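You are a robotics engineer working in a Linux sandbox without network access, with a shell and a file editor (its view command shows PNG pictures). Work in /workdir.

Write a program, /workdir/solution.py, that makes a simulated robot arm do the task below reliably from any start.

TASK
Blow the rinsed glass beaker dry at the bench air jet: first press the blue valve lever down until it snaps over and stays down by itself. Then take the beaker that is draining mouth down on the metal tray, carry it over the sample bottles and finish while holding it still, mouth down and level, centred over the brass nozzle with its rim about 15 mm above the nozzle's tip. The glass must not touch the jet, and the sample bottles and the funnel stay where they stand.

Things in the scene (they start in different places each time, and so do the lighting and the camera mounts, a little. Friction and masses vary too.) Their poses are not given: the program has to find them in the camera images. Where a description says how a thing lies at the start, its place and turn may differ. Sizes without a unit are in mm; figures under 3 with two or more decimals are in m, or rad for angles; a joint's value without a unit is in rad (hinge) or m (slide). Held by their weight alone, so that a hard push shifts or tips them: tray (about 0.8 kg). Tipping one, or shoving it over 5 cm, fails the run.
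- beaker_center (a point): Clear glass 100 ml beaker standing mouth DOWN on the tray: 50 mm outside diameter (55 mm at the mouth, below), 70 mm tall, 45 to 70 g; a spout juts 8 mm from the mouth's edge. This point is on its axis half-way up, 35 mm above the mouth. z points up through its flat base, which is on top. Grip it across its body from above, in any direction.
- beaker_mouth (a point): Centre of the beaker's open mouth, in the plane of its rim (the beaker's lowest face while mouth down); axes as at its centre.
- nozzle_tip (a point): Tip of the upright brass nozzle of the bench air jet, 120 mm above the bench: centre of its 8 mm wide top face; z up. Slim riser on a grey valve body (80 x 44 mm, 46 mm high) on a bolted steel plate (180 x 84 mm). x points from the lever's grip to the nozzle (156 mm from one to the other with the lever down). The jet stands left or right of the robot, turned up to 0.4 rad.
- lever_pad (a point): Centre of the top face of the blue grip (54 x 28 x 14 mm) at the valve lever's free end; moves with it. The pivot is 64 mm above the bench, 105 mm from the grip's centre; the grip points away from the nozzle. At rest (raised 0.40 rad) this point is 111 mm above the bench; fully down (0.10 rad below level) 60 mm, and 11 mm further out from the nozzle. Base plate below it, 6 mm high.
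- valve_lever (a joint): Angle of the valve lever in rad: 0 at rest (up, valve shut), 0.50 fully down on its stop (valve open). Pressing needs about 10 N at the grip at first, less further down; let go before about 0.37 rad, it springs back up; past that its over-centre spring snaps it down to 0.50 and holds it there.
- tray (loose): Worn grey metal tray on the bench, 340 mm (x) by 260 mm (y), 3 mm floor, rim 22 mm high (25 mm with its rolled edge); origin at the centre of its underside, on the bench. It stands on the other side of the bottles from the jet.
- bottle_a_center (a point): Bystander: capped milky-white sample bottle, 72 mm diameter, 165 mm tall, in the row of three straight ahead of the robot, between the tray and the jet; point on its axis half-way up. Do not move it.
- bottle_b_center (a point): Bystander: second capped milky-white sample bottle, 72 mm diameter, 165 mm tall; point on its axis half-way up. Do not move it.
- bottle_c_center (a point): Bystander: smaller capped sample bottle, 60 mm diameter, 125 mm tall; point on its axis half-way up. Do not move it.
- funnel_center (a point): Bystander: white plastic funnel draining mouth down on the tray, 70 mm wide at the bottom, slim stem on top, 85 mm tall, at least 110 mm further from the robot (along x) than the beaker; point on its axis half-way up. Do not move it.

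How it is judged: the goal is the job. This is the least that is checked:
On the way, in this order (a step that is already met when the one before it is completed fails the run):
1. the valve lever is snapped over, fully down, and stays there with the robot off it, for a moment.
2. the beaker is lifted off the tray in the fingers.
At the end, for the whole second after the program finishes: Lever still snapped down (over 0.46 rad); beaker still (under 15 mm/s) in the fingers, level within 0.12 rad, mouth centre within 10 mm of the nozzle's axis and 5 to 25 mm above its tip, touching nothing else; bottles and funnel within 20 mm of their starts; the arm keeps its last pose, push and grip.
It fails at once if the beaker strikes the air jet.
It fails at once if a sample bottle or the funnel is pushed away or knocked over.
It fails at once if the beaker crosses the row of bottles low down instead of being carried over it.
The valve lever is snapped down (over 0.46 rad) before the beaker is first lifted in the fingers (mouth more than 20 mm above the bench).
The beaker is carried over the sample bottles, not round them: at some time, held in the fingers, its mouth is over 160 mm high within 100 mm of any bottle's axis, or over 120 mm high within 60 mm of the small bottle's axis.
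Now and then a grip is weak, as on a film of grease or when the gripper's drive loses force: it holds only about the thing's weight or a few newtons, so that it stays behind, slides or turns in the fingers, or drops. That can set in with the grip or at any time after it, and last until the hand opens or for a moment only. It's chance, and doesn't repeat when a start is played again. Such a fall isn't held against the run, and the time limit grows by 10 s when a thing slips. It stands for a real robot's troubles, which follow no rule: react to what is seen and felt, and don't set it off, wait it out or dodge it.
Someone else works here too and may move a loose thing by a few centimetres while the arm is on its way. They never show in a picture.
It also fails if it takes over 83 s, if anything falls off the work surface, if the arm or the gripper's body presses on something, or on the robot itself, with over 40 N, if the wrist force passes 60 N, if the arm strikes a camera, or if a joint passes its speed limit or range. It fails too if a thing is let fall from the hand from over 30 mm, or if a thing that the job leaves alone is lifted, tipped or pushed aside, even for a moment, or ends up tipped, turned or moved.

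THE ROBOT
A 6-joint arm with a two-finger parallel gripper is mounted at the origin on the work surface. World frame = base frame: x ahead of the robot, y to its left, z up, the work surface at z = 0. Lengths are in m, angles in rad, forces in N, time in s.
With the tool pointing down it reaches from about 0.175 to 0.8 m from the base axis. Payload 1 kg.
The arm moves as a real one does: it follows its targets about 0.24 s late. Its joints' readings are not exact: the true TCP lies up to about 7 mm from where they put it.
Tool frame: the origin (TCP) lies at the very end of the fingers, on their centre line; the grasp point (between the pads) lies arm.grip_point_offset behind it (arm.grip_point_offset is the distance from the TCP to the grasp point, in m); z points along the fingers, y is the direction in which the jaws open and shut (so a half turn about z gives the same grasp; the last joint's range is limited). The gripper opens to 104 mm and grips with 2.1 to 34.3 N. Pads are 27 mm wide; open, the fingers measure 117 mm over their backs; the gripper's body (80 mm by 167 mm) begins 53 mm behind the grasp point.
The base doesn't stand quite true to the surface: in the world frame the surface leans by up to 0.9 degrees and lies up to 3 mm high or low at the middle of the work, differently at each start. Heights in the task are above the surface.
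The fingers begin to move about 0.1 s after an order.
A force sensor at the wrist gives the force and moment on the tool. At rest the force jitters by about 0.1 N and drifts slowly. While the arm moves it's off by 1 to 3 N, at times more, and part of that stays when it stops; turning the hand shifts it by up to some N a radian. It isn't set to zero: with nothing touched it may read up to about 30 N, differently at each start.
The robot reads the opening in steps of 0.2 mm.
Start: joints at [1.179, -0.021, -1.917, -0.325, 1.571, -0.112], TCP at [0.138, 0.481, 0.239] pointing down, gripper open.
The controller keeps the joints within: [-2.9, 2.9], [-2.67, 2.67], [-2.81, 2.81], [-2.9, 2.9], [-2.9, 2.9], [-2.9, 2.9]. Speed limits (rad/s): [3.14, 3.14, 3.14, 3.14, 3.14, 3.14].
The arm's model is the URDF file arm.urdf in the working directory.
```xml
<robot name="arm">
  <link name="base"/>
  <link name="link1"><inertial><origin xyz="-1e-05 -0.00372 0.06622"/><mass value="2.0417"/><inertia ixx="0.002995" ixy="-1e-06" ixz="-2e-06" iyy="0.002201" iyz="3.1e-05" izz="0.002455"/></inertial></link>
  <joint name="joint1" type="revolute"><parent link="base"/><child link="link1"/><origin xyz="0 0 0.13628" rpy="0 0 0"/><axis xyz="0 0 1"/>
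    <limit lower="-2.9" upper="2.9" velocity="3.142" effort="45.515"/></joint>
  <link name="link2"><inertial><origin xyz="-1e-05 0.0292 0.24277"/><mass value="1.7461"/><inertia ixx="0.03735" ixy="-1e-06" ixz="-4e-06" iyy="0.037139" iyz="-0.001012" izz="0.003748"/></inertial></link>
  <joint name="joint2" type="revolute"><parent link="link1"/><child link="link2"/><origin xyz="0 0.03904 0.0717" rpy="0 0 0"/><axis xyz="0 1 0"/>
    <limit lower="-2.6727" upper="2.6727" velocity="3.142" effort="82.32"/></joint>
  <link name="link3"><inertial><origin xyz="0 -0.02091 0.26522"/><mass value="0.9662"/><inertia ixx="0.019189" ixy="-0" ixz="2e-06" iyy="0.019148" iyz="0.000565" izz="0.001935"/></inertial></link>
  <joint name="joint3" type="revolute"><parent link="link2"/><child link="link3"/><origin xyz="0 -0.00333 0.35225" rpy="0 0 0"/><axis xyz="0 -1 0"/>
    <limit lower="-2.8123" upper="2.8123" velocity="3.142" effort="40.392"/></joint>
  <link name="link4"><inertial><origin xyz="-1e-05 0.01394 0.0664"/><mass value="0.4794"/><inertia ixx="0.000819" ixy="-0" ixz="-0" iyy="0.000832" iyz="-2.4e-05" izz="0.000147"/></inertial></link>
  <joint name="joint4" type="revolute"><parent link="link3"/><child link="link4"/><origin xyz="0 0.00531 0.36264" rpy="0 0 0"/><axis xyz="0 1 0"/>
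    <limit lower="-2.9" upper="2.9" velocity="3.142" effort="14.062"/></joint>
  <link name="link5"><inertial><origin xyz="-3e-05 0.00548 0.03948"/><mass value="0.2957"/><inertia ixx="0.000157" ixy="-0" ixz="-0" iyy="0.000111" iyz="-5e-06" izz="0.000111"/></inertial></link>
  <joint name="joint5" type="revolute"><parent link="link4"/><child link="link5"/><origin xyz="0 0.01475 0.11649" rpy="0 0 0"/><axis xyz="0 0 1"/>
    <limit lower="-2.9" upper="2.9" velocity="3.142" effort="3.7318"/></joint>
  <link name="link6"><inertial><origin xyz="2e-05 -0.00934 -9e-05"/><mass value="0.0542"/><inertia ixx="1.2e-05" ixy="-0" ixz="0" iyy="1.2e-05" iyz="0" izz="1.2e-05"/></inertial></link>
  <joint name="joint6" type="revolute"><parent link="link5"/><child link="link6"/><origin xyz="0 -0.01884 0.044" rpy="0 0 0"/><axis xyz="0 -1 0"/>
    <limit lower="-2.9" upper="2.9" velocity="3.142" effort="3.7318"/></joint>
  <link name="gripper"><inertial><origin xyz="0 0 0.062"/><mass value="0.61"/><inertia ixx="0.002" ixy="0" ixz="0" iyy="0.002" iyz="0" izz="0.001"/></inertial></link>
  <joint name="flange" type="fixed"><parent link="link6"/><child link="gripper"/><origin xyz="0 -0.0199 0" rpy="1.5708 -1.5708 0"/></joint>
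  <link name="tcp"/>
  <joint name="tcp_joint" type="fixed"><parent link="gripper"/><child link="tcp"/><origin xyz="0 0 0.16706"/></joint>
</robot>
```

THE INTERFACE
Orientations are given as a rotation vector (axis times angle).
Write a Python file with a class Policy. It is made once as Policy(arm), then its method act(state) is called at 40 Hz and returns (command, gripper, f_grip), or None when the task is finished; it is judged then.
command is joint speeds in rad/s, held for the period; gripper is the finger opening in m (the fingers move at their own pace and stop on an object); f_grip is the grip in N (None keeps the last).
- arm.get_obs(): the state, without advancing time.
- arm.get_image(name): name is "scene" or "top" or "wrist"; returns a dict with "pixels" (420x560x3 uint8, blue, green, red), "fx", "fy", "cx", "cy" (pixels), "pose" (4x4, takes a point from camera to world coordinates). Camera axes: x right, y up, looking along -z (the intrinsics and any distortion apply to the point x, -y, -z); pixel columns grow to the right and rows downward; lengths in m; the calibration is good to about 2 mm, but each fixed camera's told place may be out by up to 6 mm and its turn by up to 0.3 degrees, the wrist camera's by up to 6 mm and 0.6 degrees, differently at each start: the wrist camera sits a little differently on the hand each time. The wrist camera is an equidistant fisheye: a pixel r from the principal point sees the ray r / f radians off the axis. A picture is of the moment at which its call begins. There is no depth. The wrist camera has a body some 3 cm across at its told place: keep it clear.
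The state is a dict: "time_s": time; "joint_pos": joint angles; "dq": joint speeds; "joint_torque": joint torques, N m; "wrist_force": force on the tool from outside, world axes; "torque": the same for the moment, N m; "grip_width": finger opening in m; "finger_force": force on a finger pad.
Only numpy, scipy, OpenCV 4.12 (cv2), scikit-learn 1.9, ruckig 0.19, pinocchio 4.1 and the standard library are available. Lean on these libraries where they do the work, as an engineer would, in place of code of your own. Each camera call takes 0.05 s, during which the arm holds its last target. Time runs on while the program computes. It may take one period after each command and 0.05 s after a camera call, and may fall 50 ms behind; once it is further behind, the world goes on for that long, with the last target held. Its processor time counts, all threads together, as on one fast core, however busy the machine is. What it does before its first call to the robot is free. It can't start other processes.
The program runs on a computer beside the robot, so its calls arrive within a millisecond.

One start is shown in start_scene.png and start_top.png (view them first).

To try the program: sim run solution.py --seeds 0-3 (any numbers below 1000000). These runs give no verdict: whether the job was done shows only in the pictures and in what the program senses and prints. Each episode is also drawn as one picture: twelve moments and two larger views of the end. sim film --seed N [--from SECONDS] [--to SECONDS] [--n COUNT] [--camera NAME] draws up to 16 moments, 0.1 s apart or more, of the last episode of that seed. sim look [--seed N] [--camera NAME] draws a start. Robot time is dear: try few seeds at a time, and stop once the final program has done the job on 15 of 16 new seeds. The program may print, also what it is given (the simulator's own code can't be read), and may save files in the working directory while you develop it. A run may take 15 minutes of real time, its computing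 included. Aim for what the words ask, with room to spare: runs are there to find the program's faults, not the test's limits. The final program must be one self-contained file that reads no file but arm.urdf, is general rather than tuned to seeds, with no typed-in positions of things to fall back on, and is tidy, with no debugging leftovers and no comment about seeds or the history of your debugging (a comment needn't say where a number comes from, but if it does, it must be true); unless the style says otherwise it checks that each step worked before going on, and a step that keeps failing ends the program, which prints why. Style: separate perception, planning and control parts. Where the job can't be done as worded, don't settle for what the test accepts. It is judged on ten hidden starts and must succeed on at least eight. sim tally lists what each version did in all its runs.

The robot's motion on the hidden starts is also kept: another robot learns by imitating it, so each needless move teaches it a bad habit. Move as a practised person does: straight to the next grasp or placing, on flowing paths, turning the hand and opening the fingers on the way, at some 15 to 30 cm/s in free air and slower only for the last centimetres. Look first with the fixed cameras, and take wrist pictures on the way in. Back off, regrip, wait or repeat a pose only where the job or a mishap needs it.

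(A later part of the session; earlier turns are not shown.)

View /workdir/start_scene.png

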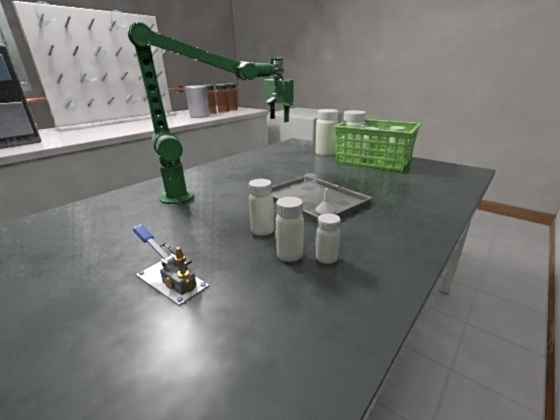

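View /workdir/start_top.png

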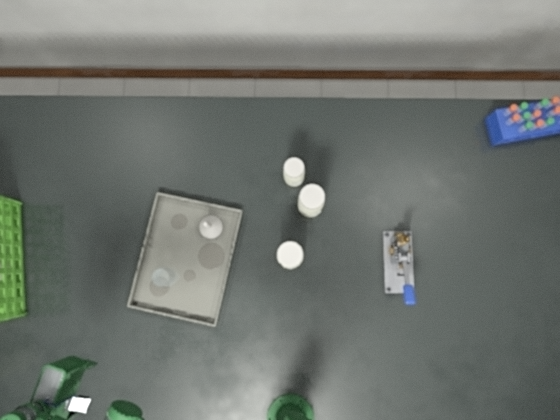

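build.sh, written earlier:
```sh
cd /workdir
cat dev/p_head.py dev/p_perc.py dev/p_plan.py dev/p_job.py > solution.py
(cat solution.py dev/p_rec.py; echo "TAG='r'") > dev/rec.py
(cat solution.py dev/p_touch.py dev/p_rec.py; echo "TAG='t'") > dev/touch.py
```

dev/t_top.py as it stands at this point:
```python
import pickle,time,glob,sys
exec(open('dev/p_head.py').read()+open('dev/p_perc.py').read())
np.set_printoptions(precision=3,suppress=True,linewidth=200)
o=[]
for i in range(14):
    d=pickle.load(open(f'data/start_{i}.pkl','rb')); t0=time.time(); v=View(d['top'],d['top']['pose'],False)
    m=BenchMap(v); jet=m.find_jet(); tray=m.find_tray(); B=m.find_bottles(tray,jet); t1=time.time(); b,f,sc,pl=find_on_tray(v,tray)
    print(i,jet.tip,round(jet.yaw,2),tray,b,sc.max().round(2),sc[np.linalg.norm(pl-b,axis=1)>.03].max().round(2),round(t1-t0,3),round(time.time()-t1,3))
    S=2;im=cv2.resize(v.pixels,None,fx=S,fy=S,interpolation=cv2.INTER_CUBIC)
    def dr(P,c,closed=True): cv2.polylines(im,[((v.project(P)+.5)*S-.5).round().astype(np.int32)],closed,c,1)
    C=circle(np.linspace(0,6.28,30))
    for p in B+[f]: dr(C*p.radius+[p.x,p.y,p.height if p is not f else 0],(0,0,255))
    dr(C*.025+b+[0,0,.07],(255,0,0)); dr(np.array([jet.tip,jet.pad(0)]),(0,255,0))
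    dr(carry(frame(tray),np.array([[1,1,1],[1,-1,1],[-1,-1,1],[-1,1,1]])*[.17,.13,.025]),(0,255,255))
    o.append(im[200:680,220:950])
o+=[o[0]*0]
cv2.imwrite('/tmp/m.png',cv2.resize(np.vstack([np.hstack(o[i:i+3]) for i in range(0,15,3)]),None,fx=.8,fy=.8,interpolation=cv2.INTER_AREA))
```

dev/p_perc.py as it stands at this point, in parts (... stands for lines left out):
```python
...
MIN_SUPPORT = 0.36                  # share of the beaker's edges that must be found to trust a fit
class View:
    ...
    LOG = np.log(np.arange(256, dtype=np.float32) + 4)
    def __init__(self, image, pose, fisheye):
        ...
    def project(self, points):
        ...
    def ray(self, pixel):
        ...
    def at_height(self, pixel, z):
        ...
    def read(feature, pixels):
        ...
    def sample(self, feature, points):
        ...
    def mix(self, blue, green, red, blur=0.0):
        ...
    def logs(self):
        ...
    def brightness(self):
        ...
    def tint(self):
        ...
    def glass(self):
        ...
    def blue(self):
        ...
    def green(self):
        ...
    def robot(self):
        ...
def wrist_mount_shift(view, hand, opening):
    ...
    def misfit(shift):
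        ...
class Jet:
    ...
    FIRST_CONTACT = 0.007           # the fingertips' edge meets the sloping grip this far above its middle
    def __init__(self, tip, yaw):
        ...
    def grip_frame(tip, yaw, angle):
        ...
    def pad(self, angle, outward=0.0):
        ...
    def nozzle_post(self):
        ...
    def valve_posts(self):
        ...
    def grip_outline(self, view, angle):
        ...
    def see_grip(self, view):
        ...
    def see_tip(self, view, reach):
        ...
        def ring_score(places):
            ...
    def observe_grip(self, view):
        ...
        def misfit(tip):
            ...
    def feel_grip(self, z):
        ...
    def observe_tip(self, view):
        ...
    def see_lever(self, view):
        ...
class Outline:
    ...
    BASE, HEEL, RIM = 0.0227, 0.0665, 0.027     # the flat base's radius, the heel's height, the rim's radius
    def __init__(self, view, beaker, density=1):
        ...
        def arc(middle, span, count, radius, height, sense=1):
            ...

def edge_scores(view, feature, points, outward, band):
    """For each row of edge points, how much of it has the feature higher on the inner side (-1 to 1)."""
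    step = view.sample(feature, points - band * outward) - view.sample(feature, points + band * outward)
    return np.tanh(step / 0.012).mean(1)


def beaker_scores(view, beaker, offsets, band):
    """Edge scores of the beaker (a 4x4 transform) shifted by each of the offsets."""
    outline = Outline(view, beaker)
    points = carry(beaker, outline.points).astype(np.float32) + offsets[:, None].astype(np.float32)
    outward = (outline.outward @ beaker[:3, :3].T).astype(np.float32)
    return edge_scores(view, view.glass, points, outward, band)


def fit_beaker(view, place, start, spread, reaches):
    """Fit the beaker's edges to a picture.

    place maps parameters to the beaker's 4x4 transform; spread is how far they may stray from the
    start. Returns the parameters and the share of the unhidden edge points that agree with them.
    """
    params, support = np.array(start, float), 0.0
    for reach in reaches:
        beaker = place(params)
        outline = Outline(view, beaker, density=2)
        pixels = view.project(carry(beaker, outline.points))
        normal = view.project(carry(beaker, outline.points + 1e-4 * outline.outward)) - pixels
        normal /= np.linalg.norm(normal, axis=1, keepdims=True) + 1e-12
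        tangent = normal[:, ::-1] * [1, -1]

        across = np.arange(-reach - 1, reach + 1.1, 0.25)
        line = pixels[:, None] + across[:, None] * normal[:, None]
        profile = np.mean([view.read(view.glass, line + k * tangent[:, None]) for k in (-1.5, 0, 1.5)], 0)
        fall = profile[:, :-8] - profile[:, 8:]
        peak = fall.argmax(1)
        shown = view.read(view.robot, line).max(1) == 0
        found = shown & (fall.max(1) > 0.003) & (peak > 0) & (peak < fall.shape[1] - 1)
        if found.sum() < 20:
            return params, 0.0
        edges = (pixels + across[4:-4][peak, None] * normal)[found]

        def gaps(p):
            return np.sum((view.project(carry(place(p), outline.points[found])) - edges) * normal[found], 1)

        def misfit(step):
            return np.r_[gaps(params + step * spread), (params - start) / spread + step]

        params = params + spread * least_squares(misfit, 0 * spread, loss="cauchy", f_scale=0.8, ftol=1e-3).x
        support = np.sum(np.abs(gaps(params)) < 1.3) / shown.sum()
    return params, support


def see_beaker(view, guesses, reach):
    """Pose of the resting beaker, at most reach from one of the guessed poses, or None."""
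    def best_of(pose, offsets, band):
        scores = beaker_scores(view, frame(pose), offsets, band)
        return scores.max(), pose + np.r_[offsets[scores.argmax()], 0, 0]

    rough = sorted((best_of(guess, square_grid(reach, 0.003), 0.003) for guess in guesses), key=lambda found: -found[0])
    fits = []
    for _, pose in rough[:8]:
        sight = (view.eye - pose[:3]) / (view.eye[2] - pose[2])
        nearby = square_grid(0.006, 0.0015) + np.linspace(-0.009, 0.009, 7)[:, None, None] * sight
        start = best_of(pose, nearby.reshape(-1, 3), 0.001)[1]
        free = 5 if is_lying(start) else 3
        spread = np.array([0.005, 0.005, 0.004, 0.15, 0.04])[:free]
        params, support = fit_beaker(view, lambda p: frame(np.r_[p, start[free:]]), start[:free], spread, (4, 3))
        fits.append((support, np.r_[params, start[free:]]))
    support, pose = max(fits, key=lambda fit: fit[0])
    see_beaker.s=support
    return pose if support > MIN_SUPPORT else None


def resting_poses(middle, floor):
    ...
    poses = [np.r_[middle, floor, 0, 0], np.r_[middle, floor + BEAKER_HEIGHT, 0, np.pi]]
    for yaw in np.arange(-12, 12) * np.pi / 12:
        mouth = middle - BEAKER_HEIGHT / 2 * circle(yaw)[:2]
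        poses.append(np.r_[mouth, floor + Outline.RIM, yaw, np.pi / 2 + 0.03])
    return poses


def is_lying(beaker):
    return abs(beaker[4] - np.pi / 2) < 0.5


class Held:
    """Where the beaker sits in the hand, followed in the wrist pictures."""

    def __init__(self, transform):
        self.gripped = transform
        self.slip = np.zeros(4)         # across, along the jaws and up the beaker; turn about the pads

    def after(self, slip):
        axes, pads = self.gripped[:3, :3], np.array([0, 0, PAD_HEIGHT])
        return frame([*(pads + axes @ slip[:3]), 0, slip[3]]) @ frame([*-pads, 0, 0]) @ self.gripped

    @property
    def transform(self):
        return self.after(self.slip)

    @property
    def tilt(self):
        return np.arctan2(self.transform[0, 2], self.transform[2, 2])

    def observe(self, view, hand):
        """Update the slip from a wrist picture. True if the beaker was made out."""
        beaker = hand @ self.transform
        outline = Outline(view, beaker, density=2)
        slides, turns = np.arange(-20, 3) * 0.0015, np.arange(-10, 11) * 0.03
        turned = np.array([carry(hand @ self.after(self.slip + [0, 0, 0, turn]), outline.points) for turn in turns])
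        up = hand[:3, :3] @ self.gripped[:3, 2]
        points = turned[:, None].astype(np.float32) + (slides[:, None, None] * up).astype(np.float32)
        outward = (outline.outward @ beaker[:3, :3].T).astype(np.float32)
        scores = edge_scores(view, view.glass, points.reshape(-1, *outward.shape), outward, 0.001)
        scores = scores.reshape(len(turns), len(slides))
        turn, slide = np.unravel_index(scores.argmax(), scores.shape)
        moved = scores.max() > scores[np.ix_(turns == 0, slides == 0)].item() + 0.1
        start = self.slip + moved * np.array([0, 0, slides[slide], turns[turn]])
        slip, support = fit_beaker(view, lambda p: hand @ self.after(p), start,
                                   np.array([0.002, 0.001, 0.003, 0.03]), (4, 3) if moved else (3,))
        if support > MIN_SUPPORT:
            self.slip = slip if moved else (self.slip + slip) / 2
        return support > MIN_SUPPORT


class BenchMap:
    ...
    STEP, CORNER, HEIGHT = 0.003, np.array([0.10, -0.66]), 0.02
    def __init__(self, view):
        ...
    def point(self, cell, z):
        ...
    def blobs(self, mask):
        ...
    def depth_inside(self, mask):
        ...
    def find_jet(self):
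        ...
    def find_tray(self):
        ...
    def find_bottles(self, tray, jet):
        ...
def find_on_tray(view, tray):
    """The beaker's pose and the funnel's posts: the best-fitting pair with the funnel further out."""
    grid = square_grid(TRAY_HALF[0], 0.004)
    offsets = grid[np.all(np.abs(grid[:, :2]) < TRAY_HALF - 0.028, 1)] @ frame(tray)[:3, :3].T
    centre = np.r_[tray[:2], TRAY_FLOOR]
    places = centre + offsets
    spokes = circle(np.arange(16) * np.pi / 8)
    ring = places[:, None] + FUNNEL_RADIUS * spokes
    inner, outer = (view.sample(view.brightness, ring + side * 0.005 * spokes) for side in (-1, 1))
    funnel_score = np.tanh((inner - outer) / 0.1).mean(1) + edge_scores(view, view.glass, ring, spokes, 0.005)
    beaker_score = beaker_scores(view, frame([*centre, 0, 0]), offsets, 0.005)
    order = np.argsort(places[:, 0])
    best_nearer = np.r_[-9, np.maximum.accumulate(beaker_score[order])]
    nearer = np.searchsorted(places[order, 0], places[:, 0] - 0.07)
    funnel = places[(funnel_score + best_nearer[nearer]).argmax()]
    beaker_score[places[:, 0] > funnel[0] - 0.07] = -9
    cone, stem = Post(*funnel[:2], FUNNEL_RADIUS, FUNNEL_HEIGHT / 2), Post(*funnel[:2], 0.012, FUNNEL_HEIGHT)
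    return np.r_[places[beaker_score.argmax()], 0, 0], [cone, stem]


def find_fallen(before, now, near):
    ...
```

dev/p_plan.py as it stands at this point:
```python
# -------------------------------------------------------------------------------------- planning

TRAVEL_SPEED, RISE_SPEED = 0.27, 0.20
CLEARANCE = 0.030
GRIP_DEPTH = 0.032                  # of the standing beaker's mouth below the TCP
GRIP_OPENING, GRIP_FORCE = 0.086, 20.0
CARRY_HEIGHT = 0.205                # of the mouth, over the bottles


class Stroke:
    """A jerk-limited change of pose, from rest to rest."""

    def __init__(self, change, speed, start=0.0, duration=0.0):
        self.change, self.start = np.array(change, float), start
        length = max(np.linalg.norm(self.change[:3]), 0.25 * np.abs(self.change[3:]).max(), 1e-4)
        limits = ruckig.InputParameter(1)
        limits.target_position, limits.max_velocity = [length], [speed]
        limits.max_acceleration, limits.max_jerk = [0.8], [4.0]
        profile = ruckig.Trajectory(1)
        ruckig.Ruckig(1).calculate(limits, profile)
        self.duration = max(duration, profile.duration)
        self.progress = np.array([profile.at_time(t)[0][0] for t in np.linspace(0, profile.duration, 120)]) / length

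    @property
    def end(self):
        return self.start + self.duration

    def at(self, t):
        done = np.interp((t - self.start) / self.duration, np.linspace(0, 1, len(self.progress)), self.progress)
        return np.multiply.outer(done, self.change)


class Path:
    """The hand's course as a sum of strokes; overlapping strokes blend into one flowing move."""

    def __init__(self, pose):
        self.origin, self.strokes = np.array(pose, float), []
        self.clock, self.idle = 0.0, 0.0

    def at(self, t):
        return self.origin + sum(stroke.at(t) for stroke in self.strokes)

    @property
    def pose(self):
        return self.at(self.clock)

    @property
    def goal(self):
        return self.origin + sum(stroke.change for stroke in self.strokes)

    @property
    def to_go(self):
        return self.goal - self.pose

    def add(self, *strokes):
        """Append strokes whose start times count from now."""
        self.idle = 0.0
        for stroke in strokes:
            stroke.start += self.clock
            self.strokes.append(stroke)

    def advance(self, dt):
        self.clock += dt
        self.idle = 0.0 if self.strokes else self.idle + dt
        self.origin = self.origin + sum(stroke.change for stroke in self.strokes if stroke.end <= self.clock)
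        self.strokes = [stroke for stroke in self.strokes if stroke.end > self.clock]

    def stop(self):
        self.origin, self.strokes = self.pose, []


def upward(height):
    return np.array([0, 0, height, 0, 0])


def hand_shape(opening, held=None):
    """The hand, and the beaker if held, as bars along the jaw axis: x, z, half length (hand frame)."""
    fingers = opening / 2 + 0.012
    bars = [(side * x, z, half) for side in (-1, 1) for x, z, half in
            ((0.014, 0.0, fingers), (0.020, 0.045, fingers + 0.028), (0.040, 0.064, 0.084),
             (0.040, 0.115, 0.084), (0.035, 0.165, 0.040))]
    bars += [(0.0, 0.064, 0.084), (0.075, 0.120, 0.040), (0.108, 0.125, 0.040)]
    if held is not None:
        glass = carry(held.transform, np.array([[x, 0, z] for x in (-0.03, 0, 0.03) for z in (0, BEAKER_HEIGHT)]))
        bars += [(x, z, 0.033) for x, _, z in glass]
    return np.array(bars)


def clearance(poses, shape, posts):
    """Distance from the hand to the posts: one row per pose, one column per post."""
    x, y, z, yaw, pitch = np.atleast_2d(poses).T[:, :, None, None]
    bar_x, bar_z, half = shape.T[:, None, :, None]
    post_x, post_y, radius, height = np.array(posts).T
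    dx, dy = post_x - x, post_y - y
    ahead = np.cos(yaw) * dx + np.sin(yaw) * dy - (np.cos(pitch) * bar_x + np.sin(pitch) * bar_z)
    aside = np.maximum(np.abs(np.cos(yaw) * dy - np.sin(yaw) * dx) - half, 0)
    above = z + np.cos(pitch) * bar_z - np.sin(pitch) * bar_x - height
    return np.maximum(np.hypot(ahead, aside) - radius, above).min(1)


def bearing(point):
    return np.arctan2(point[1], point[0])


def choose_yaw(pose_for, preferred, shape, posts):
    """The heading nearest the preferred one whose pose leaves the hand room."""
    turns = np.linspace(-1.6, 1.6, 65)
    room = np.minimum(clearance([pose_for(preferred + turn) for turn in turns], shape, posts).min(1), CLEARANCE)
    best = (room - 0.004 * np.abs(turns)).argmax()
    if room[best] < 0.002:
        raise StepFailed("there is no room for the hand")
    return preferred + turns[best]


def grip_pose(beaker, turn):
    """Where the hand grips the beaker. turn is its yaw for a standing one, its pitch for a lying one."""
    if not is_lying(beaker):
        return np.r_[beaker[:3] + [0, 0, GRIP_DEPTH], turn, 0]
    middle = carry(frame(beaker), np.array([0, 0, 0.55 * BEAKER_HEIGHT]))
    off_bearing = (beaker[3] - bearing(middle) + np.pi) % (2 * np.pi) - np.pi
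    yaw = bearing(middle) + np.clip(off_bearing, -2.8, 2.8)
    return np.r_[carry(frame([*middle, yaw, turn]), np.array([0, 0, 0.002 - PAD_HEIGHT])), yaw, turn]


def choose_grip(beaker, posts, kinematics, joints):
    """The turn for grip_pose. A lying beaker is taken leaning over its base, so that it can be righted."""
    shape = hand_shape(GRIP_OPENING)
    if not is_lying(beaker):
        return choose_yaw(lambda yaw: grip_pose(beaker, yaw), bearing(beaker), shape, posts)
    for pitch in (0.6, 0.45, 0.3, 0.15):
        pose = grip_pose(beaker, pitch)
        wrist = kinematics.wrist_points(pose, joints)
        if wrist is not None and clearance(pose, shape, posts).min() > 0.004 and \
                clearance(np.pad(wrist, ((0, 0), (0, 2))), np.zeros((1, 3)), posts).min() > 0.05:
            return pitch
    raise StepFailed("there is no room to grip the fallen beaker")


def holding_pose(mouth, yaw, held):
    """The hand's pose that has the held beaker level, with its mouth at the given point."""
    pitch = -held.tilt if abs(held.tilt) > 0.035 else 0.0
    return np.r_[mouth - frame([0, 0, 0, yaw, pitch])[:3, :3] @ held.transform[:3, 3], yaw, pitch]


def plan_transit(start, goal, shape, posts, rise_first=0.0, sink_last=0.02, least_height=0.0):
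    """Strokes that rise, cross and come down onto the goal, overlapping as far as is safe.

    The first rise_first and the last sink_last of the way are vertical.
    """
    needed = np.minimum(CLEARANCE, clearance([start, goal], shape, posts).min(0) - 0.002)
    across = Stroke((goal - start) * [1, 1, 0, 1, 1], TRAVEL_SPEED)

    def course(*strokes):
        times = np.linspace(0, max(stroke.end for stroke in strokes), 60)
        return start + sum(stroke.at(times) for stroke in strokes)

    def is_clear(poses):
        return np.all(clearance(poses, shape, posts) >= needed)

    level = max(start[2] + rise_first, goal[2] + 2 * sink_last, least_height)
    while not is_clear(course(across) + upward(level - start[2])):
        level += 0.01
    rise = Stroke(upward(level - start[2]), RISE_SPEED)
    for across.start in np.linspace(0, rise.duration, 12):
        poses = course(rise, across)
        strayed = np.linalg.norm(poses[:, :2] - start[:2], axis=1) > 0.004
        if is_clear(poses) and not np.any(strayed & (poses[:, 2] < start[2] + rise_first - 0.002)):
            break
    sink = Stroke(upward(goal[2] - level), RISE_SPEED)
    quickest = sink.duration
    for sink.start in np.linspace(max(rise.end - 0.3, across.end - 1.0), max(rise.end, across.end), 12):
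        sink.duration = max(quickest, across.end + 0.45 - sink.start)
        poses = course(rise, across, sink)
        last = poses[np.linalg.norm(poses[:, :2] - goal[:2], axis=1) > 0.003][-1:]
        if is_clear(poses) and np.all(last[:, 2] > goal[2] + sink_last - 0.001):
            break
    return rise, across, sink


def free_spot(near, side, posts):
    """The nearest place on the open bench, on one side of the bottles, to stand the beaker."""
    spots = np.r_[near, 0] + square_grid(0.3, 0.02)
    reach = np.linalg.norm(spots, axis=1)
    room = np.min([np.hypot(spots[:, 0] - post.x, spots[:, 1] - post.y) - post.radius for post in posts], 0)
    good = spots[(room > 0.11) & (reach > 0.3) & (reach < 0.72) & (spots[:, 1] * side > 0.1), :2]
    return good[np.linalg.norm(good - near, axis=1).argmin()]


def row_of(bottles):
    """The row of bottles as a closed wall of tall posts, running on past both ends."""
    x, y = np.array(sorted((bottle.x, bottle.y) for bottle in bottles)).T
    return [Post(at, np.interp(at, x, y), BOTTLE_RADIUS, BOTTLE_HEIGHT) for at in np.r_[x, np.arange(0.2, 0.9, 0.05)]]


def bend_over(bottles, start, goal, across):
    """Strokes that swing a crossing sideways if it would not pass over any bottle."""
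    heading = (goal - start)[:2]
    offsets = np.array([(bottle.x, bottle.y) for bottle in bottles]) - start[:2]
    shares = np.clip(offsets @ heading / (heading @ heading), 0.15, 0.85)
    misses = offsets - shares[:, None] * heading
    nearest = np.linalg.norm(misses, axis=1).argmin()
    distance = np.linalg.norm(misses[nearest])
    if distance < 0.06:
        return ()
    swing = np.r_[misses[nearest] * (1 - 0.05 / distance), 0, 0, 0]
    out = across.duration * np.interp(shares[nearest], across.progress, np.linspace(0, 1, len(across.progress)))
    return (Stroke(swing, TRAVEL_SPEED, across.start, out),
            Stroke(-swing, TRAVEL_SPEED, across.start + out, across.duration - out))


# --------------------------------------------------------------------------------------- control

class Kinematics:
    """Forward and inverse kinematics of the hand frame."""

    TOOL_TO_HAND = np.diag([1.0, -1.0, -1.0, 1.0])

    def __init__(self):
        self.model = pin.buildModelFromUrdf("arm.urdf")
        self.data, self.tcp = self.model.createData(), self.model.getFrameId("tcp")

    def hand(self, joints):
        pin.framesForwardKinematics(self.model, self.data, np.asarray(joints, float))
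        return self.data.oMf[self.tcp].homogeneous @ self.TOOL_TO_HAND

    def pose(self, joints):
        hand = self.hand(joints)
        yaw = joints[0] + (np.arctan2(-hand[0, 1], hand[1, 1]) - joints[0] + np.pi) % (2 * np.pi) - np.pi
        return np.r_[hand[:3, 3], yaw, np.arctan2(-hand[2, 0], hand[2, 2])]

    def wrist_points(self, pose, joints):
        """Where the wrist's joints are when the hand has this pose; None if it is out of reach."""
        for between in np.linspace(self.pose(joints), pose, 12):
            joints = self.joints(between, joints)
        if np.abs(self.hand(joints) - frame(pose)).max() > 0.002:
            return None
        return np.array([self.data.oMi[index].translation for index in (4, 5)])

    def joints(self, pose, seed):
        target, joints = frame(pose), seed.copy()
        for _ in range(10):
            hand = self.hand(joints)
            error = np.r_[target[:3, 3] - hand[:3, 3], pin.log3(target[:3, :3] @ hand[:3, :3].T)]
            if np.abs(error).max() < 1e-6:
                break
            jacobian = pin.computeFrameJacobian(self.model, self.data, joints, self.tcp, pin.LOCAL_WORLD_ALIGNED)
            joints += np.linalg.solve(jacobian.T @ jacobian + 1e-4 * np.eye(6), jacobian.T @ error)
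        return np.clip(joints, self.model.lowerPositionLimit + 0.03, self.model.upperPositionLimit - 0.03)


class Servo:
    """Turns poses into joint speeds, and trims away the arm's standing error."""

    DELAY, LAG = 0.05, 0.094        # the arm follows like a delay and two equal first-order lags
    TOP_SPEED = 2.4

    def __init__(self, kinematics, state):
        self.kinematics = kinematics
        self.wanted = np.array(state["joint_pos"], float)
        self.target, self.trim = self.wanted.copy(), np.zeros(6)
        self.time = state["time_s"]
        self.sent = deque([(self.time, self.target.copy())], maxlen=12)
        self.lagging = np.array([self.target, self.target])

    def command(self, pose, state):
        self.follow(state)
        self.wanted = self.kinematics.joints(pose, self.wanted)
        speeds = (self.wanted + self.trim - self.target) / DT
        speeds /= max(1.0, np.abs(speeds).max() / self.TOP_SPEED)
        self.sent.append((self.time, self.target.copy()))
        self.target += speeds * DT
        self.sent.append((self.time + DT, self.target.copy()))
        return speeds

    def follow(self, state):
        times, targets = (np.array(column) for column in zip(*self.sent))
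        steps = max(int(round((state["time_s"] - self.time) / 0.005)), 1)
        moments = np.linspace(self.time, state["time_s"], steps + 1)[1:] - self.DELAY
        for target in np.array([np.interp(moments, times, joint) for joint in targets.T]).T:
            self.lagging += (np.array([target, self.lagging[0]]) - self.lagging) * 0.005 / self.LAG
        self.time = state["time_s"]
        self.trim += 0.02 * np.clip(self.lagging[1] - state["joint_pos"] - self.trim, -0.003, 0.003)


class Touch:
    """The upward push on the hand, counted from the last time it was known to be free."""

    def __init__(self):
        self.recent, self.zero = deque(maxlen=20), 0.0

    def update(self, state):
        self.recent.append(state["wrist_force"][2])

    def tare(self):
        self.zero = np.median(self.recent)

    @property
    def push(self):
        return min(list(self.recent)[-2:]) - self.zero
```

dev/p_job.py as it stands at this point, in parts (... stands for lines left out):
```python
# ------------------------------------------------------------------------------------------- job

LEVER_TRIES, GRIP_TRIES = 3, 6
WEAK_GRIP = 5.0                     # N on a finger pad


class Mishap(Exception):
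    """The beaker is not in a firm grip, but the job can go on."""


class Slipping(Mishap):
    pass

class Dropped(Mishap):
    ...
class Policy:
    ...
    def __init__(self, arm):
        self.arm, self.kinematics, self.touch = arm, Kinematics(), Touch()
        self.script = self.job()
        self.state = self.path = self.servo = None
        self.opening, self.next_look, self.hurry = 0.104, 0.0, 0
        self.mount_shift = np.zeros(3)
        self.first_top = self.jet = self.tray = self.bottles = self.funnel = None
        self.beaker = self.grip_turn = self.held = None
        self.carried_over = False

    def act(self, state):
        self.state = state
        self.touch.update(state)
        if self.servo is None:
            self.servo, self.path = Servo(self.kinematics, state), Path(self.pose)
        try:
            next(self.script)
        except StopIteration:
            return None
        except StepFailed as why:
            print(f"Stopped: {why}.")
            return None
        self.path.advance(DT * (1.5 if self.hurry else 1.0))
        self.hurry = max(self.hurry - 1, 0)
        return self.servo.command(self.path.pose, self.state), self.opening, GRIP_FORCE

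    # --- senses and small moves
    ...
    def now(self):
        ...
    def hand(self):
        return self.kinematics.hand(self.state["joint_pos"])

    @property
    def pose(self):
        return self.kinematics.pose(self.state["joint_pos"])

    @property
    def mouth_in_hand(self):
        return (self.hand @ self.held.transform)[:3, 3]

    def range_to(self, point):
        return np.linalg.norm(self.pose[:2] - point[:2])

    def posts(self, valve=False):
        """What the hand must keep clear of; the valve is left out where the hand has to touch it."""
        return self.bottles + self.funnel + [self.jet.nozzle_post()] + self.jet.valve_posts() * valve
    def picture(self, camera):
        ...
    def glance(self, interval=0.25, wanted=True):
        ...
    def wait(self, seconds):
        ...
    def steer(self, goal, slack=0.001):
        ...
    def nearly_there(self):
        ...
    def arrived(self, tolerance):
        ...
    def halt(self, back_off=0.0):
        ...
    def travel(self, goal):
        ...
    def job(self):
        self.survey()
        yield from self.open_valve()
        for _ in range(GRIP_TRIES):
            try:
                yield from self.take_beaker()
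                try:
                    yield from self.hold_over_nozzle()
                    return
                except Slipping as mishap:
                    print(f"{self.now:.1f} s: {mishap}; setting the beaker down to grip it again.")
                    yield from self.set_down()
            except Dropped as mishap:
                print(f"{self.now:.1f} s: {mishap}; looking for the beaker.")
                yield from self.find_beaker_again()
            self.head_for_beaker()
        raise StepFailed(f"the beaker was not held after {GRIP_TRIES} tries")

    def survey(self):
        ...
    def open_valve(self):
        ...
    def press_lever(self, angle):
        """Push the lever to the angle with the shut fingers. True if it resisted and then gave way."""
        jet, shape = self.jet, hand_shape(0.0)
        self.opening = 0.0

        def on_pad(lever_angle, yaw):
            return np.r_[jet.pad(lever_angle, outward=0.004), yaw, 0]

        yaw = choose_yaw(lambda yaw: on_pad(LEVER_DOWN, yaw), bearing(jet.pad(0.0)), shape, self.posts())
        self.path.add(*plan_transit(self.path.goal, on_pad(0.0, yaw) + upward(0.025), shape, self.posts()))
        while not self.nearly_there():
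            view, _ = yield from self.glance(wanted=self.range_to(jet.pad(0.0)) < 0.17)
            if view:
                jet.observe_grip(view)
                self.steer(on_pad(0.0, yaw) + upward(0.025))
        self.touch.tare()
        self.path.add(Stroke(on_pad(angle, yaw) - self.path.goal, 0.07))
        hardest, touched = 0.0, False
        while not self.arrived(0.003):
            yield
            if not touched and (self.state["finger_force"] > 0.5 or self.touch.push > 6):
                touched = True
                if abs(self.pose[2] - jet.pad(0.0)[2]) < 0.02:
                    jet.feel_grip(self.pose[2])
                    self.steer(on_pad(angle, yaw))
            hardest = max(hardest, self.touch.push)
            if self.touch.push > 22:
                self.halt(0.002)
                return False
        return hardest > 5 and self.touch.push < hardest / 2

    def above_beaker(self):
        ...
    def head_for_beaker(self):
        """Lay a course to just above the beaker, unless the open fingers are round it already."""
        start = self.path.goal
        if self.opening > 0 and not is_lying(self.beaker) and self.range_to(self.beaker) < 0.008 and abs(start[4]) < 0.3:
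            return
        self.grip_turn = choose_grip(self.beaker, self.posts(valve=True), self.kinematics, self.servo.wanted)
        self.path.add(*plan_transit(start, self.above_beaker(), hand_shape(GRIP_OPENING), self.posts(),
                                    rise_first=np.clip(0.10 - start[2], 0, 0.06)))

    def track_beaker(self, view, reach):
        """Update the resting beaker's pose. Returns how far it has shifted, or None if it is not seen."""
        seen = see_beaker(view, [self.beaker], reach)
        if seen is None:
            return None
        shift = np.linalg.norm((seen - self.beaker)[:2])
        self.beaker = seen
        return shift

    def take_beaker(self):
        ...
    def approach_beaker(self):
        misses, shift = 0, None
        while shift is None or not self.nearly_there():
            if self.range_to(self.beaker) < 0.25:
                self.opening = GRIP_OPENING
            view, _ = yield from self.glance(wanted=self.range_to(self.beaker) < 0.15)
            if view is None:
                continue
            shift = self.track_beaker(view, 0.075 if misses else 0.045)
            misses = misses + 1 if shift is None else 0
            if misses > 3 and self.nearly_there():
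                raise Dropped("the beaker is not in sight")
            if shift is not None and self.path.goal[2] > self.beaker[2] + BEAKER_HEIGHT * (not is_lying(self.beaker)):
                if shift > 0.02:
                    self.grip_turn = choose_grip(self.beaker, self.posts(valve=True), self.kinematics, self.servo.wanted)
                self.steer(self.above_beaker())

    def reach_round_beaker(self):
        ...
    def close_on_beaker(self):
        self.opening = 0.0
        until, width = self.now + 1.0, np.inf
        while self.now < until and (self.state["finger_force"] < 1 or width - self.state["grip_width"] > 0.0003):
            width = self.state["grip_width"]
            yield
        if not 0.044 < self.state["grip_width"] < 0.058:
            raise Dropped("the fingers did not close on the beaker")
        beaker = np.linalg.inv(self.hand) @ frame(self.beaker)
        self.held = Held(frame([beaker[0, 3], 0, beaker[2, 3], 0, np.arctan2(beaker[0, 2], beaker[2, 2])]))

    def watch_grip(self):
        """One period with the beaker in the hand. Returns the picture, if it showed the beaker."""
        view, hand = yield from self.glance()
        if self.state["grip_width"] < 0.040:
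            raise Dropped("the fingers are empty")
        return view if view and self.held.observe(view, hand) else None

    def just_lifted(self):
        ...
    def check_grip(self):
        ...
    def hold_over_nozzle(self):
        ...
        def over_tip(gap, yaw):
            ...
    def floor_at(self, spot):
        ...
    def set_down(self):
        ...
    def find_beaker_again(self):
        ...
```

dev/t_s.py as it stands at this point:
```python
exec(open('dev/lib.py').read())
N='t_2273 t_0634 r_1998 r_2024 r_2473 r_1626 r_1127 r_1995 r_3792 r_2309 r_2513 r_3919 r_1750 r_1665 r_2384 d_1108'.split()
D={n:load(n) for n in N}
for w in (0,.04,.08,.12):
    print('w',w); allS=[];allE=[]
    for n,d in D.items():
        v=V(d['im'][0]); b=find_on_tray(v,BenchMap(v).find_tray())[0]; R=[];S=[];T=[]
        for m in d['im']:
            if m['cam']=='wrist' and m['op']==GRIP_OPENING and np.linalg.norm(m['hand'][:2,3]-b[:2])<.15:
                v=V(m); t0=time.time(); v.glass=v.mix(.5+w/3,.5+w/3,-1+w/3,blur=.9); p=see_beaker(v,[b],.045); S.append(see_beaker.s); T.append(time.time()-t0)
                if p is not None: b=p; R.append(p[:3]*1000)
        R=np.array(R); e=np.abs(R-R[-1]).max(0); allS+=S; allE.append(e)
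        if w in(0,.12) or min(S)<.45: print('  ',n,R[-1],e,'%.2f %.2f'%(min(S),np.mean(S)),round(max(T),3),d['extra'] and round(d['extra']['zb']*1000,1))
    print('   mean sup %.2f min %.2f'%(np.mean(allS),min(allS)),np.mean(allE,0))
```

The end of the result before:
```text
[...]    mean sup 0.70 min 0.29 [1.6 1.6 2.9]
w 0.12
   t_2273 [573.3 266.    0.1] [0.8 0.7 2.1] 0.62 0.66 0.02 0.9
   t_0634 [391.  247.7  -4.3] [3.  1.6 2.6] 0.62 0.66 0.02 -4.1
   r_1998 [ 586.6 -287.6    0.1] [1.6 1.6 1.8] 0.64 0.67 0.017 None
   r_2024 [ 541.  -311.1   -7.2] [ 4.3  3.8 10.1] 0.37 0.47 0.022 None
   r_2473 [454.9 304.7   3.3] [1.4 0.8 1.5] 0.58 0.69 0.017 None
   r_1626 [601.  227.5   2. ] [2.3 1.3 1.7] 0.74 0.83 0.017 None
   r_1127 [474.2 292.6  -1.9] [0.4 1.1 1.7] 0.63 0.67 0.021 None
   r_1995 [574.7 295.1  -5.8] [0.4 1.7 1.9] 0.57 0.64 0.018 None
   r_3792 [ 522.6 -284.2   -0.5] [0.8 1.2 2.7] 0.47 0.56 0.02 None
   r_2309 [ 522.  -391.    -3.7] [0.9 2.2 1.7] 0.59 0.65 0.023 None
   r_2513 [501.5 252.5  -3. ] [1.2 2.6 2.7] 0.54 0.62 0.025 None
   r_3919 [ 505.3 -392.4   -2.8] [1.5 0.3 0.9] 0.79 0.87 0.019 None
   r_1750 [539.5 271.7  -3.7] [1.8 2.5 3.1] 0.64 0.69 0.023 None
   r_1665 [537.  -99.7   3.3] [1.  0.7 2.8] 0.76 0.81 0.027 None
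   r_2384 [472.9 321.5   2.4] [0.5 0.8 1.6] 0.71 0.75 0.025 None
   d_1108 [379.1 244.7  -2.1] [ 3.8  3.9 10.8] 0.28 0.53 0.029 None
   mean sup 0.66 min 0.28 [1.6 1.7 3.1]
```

```bash
cd /workdir; python - <<'E'
def sub(s,a,b):
    assert a in s,a
    return s.replace(a,b)
s=open('dev/p_perc.py').read()
s=sub(s,"def beaker_scores(view, beaker,","def beaker_scores(view, feature, beaker,")
s=sub(s,"    return edge_scores(view, view.glass, points, outward, band)","    return edge_scores(view, feature, points, outward, band)")
s=sub(s,"def fit_beaker(view, place,","def fit_beaker(view, feature, place,")
s=sub(s,"view.read(view.glass, line + k * tangent[:, None]) for k in (-1.5, 0, 1.5)","view.read(feature, line + k * tangent[:, None]) for k in (-3, -1.5, 0, 1.5, 3)")
s=sub(s,"fall.max(1) > 0.003","fall.max(1) > 0.002")
s=sub(s,'''def see_beaker(view, guesses, reach):
    """Pose of the resting beaker, at most reach from one of the guessed poses, or None."""
''','''def see_beaker(view, guesses, reach, on_tray):
    """Pose of the resting beaker, at most reach from one of the guessed poses, or None."""
    feature = view.tint if on_tray else view.glass

''')
s=sub(s,"beaker_scores(view, frame(pose)","beaker_scores(view, feature, frame(pose)")
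s=sub(s,"fit_beaker(view, lambda p: frame(np.r_[p, start[free:]]), start[:free], spread, (4, 3))","fit_beaker(view, feature, lambda p: frame(np.r_[p, start[free:]]),\n                                     start[:free], spread, (4, 3))")
s=sub(s,"fit_beaker(view, lambda p: hand","fit_beaker(view, view.glass, lambda p: hand")
s=sub(s,"beaker_scores(view, frame([*centre","beaker_scores(view, view.glass, frame([*centre")
s=sub(s,'''def is_lying(beaker):
    return abs(beaker[4] - np.pi / 2) < 0.5
''','''def quarter_turns(beaker):
    """0 for a beaker standing mouth down, 1 for one on its side, 2 for one standing mouth up."""
    return round(beaker[4] / (np.pi / 2))
''')
s=sub(s,"5 if is_lying(start) else 3","5 if quarter_turns(start) == 1 else 3")
open('dev/p_perc.py','w').write(s)

s=open('dev/p_plan.py').read()
a=s.index("def grip_pose"); b=s.index("def plan_transit")
s=s[:a]+'''def has_room(pose, shape, posts, kinematics, joints):
    """Whether the arm reaches a leaning pose with its hand and wrist clear of the posts and the bench."""
    wrist = kinematics.wrist_points(pose, joints)
    return (wrist is not None and wrist[:, 2].min() > 0.08 and clearance(pose, shape, posts).min() > 0.004
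            and clearance(np.pad(wrist, ((0, 0), (0, 2))), np.zeros((1, 3)), posts).min() > 0.05)


def yaws_round(point):
    """The headings that the last joint's range allows at this place."""
    return bearing(point) + np.linspace(-2.7, 2.7, 37)


def grip_pose(beaker, attitude):
    """Where the hand grips the beaker, given the hand's yaw and pitch."""
    if not quarter_turns(beaker):
        return np.r_[beaker[:3] + [0, 0, GRIP_DEPTH], attitude]
    middle = carry(frame(beaker), np.array([0, 0, BEAKER_HEIGHT / 2]))
    return np.r_[carry(frame([*middle, *attitude]), np.array([0, 0, 0.003 - PAD_HEIGHT])), attitude]


def choose_attitude(beaker, posts, kinematics, joints):
    """The hand's yaw and pitch for the grip. It leans over a fallen beaker, ready to turn it."""
    shape = hand_shape(GRIP_OPENING)
    if not quarter_turns(beaker):
        return choose_yaw(lambda yaw: grip_pose(beaker, (yaw, 0)), bearing(beaker), shape, posts), 0.0
    yaws = sorted(yaws_round(beaker), key=lambda yaw: abs(yaw - bearing(beaker)))
    if quarter_turns(beaker) == 1:
        off_bearing = (beaker[3] - bearing(beaker) + np.pi) % (2 * np.pi) - np.pi
        yaws = [bearing(beaker) + np.clip(off_bearing, -2.8, 2.8)]
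    for attitude in ((yaw, pitch) for pitch in (0.6, 0.45, 0.3) for yaw in yaws):
        if has_room(grip_pose(beaker, attitude), shape, posts, kinematics, joints):
            return attitude
    raise StepFailed("there is no room to grip the fallen beaker")


def holding_pose(beaker, held):
    """The hand's pose that gives the held beaker this pose; a trifling tilt is let be."""
    pitch = beaker[4] - held.tilt if abs(beaker[4] - held.tilt) > 0.035 else 0.0
    return np.r_[beaker[:3] - frame([0, 0, 0, beaker[3], pitch])[:3, :3] @ held.transform[:3, 3], beaker[3], pitch]


def choose_resting_pose(start, turns, floor, side, held, posts, kinematics, joints):
    """The nearest pose on the open bench, on one side of the bottles, to put the held beaker down in."""
    spots = np.r_[start[:2], floor + turns * Outline.RIM] + square_grid(0.4, 0.02)
    reach, sideways = np.linalg.norm(spots[:, :2], axis=1), spots[:, 1] * side
    room = np.min([np.hypot(spots[:, 0] - post.x, spots[:, 1] - post.y) - post.radius for post in posts], 0)
    spots = spots[(room > 0.12) & (reach > 0.35) & (reach < 0.65) & (sideways > 0.12) & (sideways < 0.5) & (spots[:, 0] > 0.2)]
    for spot in spots[np.argsort(np.linalg.norm(spots[:, :2] - start[:2], axis=1))][:60:6]:
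        for yaw in sorted(yaws_round(spot), key=lambda yaw: abs(yaw - start[3])):
            beaker = np.r_[spot, yaw, turns * np.pi / 2]
            if has_room(holding_pose(beaker, held), hand_shape(GRIP_OPENING + 0.03, held), posts, kinematics, joints):
                return beaker
    raise StepFailed("there is no room to put the beaker down")


'''+s[b:]
a=s.index("def free_spot"); b=s.index("def row_of")
s=s[:a]+s[b:]
s=sub(s,"strayed = np.linalg.norm(poses[:, :2] - start[:2], axis=1) > 0.004","strayed = np.linalg.norm((poses - start) * [1, 1, 0, 0.05, 0.05], axis=1) > 0.004")
s=sub(s,"last = poses[np.linalg.norm(poses[:, :2] - goal[:2], axis=1) > 0.003][-1:]","last = poses[np.linalg.norm((poses - goal) * [1, 1, 0, 0.05, 0.05], axis=1) > 0.003][-1:]")
s=sub(s,"GRIP_OPENING, GRIP_FORCE = 0.086, 20.0","GRIP_OPENING = 0.086")
open('dev/p_plan.py','w').write(s)

s=open('dev/p_job.py').read()
s=sub(s,"WEAK_GRIP = 5.0                     # N on a finger pad","GRIP_FORCE, FULL_FORCE, WEAK_FORCE = 20.0, 34.0, 4.0")
s=sub(s,"self.opening, self.next_look, self.hurry = 0.104, 0.0, 0","self.opening, self.force = 0.104, GRIP_FORCE\n        self.next_look, self.hurry = 0.0, 0")
s=sub(s,"self.opening, GRIP_FORCE\n\n","self.opening, self.force\n\n")
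s=s.replace("self.grip_turn = choose_grip(","self.attitude = choose_attitude(").replace("grip_turn","attitude")
s=sub(s,'''                yield from self.take_beaker()
                try:
                    yield from self.hold_over_nozzle()
                    return
                except Slipping as mishap:
                    print(f"{self.now:.1f} s: {mishap}; setting the beaker down to grip it again.")
                    yield from self.set_down()
''','''                yield from self.take_beaker()
                trouble = "the beaker is not mouth down"
                if not quarter_turns(self.beaker):
                    trouble = yield from self.hold_over_nozzle()
                if trouble is None:
                    return
                print(f"{self.now:.1f} s: {trouble}; setting it down to grip it again.")
                yield from self.set_down()
''')
a=s.index("class Mishap"); b=s.index("class Policy")
s=s[:a]+'''class BeakerLost(Exception):
    """The beaker is neither in the fingers nor where it was last seen."""


'''+s[b:]
s=s.replace("Dropped","BeakerLost")
s=sub(s,'''        if self.opening > 0 and not is_lying(self.beaker) and self.range_to(self.beaker) < 0.008 and abs(start[4]) < 0.3:
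            return
''','''        if not quarter_turns(self.beaker) and self.range_to(self.beaker) < 0.008 and abs(start[4]) < 0.4:
            return
''')
s=sub(s,"rise_first=np.clip(0.10 - start[2], 0, 0.06)","rise_first=max(0.10 - start[2], 0)")
s=sub(s,"see_beaker(view, [self.beaker], reach)","see_beaker(view, [self.beaker], reach, self.on_tray(self.beaker))")
s=sub(s,"self.path.goal[2] > self.beaker[2] + BEAKER_HEIGHT * (not is_lying(self.beaker)):","self.path.goal[2] > self.above_beaker()[2] - 0.035:")
s=sub(s,"        self.opening = 0.0\n        until","        self.opening, self.force = 0.0, GRIP_FORCE\n        until")
a=s.index("    def watch_grip")
s=s[:a]+'''    def watch_grip(self, look=True):
        """One period with the beaker in the hand. Returns the picture, if there was one that showed it."""
        view, hand = yield from self.glance(wanted=look)
        if self.state["grip_width"] < 0.040:
            raise BeakerLost("the fingers are empty")
        if self.state["finger_force"] < GRIP_FORCE / 2 or self.held.slide > 0.005:
            self.force = FULL_FORCE
        return view if view and look and self.held.observe(view, hand) else None

    def grip_trouble(self):
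        """Why the beaker should be put down: just after the lift any doubt will do, later only a long slip."""
        just_lifted = self.range_to(self.beaker) < min(0.12, self.range_to(self.jet.tip))
        if just_lifted and self.state["finger_force"] < WEAK_FORCE:
            return "the grip on the beaker is weak"
        if self.held.slide > (0.005 if just_lifted else 0.018):
            return "the beaker slides in the fingers"
        if abs(self.held.slip[3]) > (0.12 if just_lifted else 0.30):
            return "the beaker turns in the fingers"
        return None

    def hold_over_nozzle(self):
        """Carry the beaker over the bottles and bring it to rest over the nozzle; else return the trouble."""
        jet, start, shape = self.jet, self.path.goal, hand_shape(0.05, self.held)

        def over_tip(gap, yaw):
            return holding_pose(np.r_[jet.tip + [0, 0, gap], yaw, 0], self.held)

        yaw = choose_yaw(lambda yaw: over_tip(NOZZLE_GAP, yaw), start[3] + bearing(jet.tip) - bearing(start),
                         shape, self.bottles)
        gap = NOZZLE_GAP + 0.025
        crossing = not self.carried_over or start[1] * jet.tip[1] < 0
        height = over_tip(CARRY_HEIGHT - NOZZLE_HEIGHT, yaw)[2] if crossing else 0.0
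        rise, across, sink = plan_transit(start, over_tip(gap, yaw), shape, self.posts(valve=True) + row_of(self.bottles),
                                          rise_first=0.04, least_height=height)
        self.path.add(rise, across, sink, *(bend_over(self.bottles, start, across) if crossing else ()))

        glass_seen, until = -np.inf, self.now + 12
        while self.now < until:
            slip_before = self.held.slip
            view = yield from self.watch_grip()
            if self.grip_trouble():
                return self.grip_trouble()
            mouth = (self.hand @ self.held.transform)[:3, 3]
            self.carried_over |= mouth[2] > 0.175 and any(np.hypot(mouth[0] - bottle.x, mouth[1] - bottle.y) < 0.085
                                                          for bottle in self.bottles)
            if view:
                glass_seen = self.now
                if self.range_to(jet.tip) < 0.12:
                    jet.observe_tip(view)
                    self.steer(over_tip(gap, yaw), slack=0.0015)
                steady = np.linalg.norm((self.held.slip - slip_before)[:3]) < 0.0015
                if gap == NOZZLE_GAP and steady and self.arrived(0.002) and np.abs(self.path.to_go).max() < 0.0005:
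                    return None
            if gap > NOZZLE_GAP and self.nearly_there() and jet.tip_confirmed and self.now - glass_seen < 1.0:
                gap = NOZZLE_GAP
                self.path.add(Stroke(over_tip(gap, yaw) - self.path.goal, 0.06))
        raise StepFailed("the beaker cannot be lined up with the nozzle")

    # --- mishaps

    def on_tray(self, point):
        return np.all(np.abs(carry(np.linalg.inv(frame(self.tray)), np.r_[point[:2], 0])[:2]) < TRAY_HALF)

    def set_down(self):
        """Put the beaker back where it stood, and let go.

        Past the bottles it goes on the open bench instead; so does a fallen one, righted by a quarter turn.
        """
        self.path.stop()
        start, turns, posts = self.path.goal, quarter_turns(self.beaker), self.posts(valve=True)
        self.beaker[3] = self.attitude[0]
        if turns or start[1] * self.beaker[1] < 0:
            self.beaker = choose_resting_pose(start, max(turns - 1, 0), self.jet.tip[2] - NOZZLE_HEIGHT, np.sign(self.jet.tip[1]),
                                              self.held, posts, self.kinematics, self.servo.wanted)
            self.attitude = self.beaker[3], 0.0
        goal = holding_pose(self.beaker, self.held)
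        if np.linalg.norm((goal - start)[:2]) > 0.01 or turns:
            self.path.add(*plan_transit(start, goal + upward(0.03), hand_shape(0.05, self.held), posts,
                                        rise_first=0.23 - start[2] if turns else 0.0))
            while not self.nearly_there():
                yield from self.watch_grip(look=not turns)
        self.touch.tare()
        self.path.add(Stroke(holding_pose(self.beaker, self.held) - self.path.goal, 0.04 if turns else 0.10))
        while not self.arrived(0.002):
            yield from self.watch_grip(look=not turns)
            if self.touch.push > 6:
                self.halt()
                break
        self.opening = GRIP_OPENING
        yield from self.wait(0.3)

    def find_beaker_again(self):
        """Look under the hand; failing that, draw the arm out of the top camera's way and look from there."""
        self.path.stop()
        self.opening, lost_at = GRIP_OPENING, self.pose
        self.path.add(Stroke(upward(max(0.13 - self.path.goal[2], 0)), RISE_SPEED))
        if lost_at[2] < 0.16 and not quarter_turns(self.beaker):
            while not self.arrived(0.006):
                yield
            if self.look_for_beaker(self.beaker[:2], 0.045):
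                return
        yield from self.travel(np.r_[0.22 * circle(bearing(lost_at))[:2], 0.23, bearing(lost_at), 0])
        for spot in find_fallen(self.first_top, self.picture("top")[0], lost_at[:2]):
            yield from self.travel(np.r_[spot, 0.20, bearing(spot), 0])
            if self.look_for_beaker(spot, 0.024):
                return
        raise StepFailed("the beaker cannot be found")

    def look_for_beaker(self, spot, reach):
        """Find the beaker near a spot, however it rests. True if it is there."""
        floor = TRAY_FLOOR * self.on_tray(spot)
        seen = see_beaker(self.picture("wrist")[0], resting_poses(spot, floor), reach, self.on_tray(spot))
        if seen is not None:
            self.beaker = seen
        return seen is not None
'''
a=s.index("    @property\n    def mouth_in_hand"); b=s.index("    def range_to")
s=s[:a]+s[b:]
open('dev/p_job.py','w').write(s)
s=open('dev/p_plan.py').read()
s=sub(s,"def bend_over(bottles, start, goal, across):","def bend_over(bottles, start, across):"); s=sub(s,"heading = (goal - start)[:2]","heading = across.change[:2]")
open('dev/p_plan.py','w').write(s)
s=open('dev/p_perc.py').read()
s=sub(s,'''    @property
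    def tilt(self):''','''    @property
    def slide(self):
        return -self.slip[2]

    @property
    def tilt(self):''')
open('dev/p_perc.py','w').write(s)
s=open('dev/p_rec.py').read()
s=sub(s,"im=s._im,","im=s._im[:2]+s._im[2:][-85:],")
open('dev/p_rec.py','w').write(s)
E
sh dev/build.sh; cat > dev/t_s.py <<'E'
exec(open('dev/lib.py').read())
N='t_2273 t_0634 r_1998 r_2024 r_2473 r_1626 r_1127 r_1995 r_3792 r_2309 r_2513 r_3919 r_1750 r_1665 r_2384 d_1108'.split()
for n in N:
    d=load(n);v=V(d['im'][0]); tray=BenchMap(v).find_tray(); b=find_on_tray(v,tray)[0]; S=[];G=[];H=[];held=None
    for m in d['im']:
        if m['cam']=='wrist' and m['op']==GRIP_OPENING and np.linalg.norm(m['hand'][:2,3]-b[:2])<.15:
            v=V(m); p=see_beaker(v,[b],.045,True); S.append(int(100*see_beaker.s)); held=None
            if p is not None: b=p
            see_beaker(v,[b+[.085,0,0,0,0]],.03,True); G.append(int(100*see_beaker.s))
        elif S and m['cam']=='wrist' and m['st']['grip_width']>.04 and m['op']==0:
            if held is None:
                T=np.linalg.inv(m['hand'])@frame(b); held=Held(frame([T[0,3],0,T[2,3],0,np.arctan2(T[0,2],T[2,2])]))
            ok=held.observe(V(m),m['hand']); H.append((ok,*held.slip))
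    H=np.array(H); print(n,S,'garbage',max(G),'held ok',int(H[:,0].sum()),len(H),np.abs(H[:,1:]).max(0)*1000,H[:,3].min()*1000//1)
np.set_printoptions(precision=3)
for n,sp in (('d_3919',[.468,.025]),('d_2384',[.505,.095])):
    I=load(n)['im']; s=find_fallen(V(I[0]),V(I[-4]),np.array(sp)); t0=time.time(); print(s,see_beaker(V(I[-3]),resting_poses(s[0],0),.024,False),see_beaker.s,time.time()-t0)
E
OMP_NUM_THREADS=1 python dev/t_s.py
```

```text
t_2273 [83, 78, 73, 80, 82, 83, 81, 80] garbage 16 held ok 16 16 [0.9 0.5 0.8 7.4] 0.0
t_0634 [91, 88, 79, 90, 90, 89, 89, 88] garbage 15 held ok 19 19 [ 1.1  0.2  0.3 13.2] -1.0
r_1998 [77, 85, 91, 87, 88, 84] garbage 0 held ok 18 18 [ 0.9  0.2  1.1 19.9] 0.0
r_2024 [56, 59, 56, 54, 62, 56] garbage 50 held ok 15 15 [ 0.4  0.8  0.9 11.6] 0.0
r_2473 [75, 80, 80, 75, 79, 69] garbage 0 held ok 13 13 [ 0.6  0.2  0.6 14. ] 0.0
r_1626 [85, 87, 90, 90, 90, 87] garbage 37 held ok 13 13 [0.4 0.2 0.2 8.2] -1.0
r_1127 [85, 83, 88, 84, 79, 82] garbage 18 held ok 3 3 [ 1.2  1.1 27.1 79.8] -28.0
r_1995 [70, 80, 78, 81, 76, 73] garbage 15 held ok 12 12 [ 0.6  0.3  0.4 16.4] -1.0
r_3792 [81, 79, 83, 77, 77, 70] garbage 17 held ok 14 14 [ 1.3  0.3  1.2 21.9] 0.0
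r_2309 [68, 81, 84, 86, 86, 86] garbage 48 held ok 16 16 [0.4 0.6 0.9 4.6] 0.0
r_2513 [80, 79, 80, 78, 80, 79, 82] garbage 22 held ok 17 17 [ 1.   0.1  1.2 19.5] 0.0
r_3919 [85, 84, 88, 90, 85, 88, 85] garbage 16 held ok 16 16 [ 0.6  0.5  0.7 12.4] 0.0
r_1750 [82, 66, 74, 79, 81, 81, 80] garbage 19 held ok 17 17 [0.6 0.5 2.  2.6] -3.0
r_1665 [63, 59, 58, 62, 68, 67, 64, 56] garbage 0 held ok 14 14 [ 0.6  0.8  2.6 11.3] -3.0
r_2384 [81, 69, 77, 83, 83, 87, 84] garbage 20 held ok 18 18 [ 0.8  0.4  0.7 16.2] 0.0
d_1108 [49, 66, 67, 69, 75, 73, 75, 71, 66, 66, 67, 69, 70, 75, 74, 75, 70, 73, 75] garbage 15 held ok 26 26 [ 1.   0.1  0.8 16. ] -1.0
[array([ 0.183, -0.115]), array([0.448, 0.045]), array([0.413, 0.165])] [ 0.221 -0.135  0.009  2.219  1.583] 0.6075949367088608 0.08467864990234375
[array([0.515, 0.07 ]), array([ 0.54 , -0.045]), array([0.66, 0.04])] [0.527 0.073 0.089 0.    3.142] 0.5 0.12309455871582031
```

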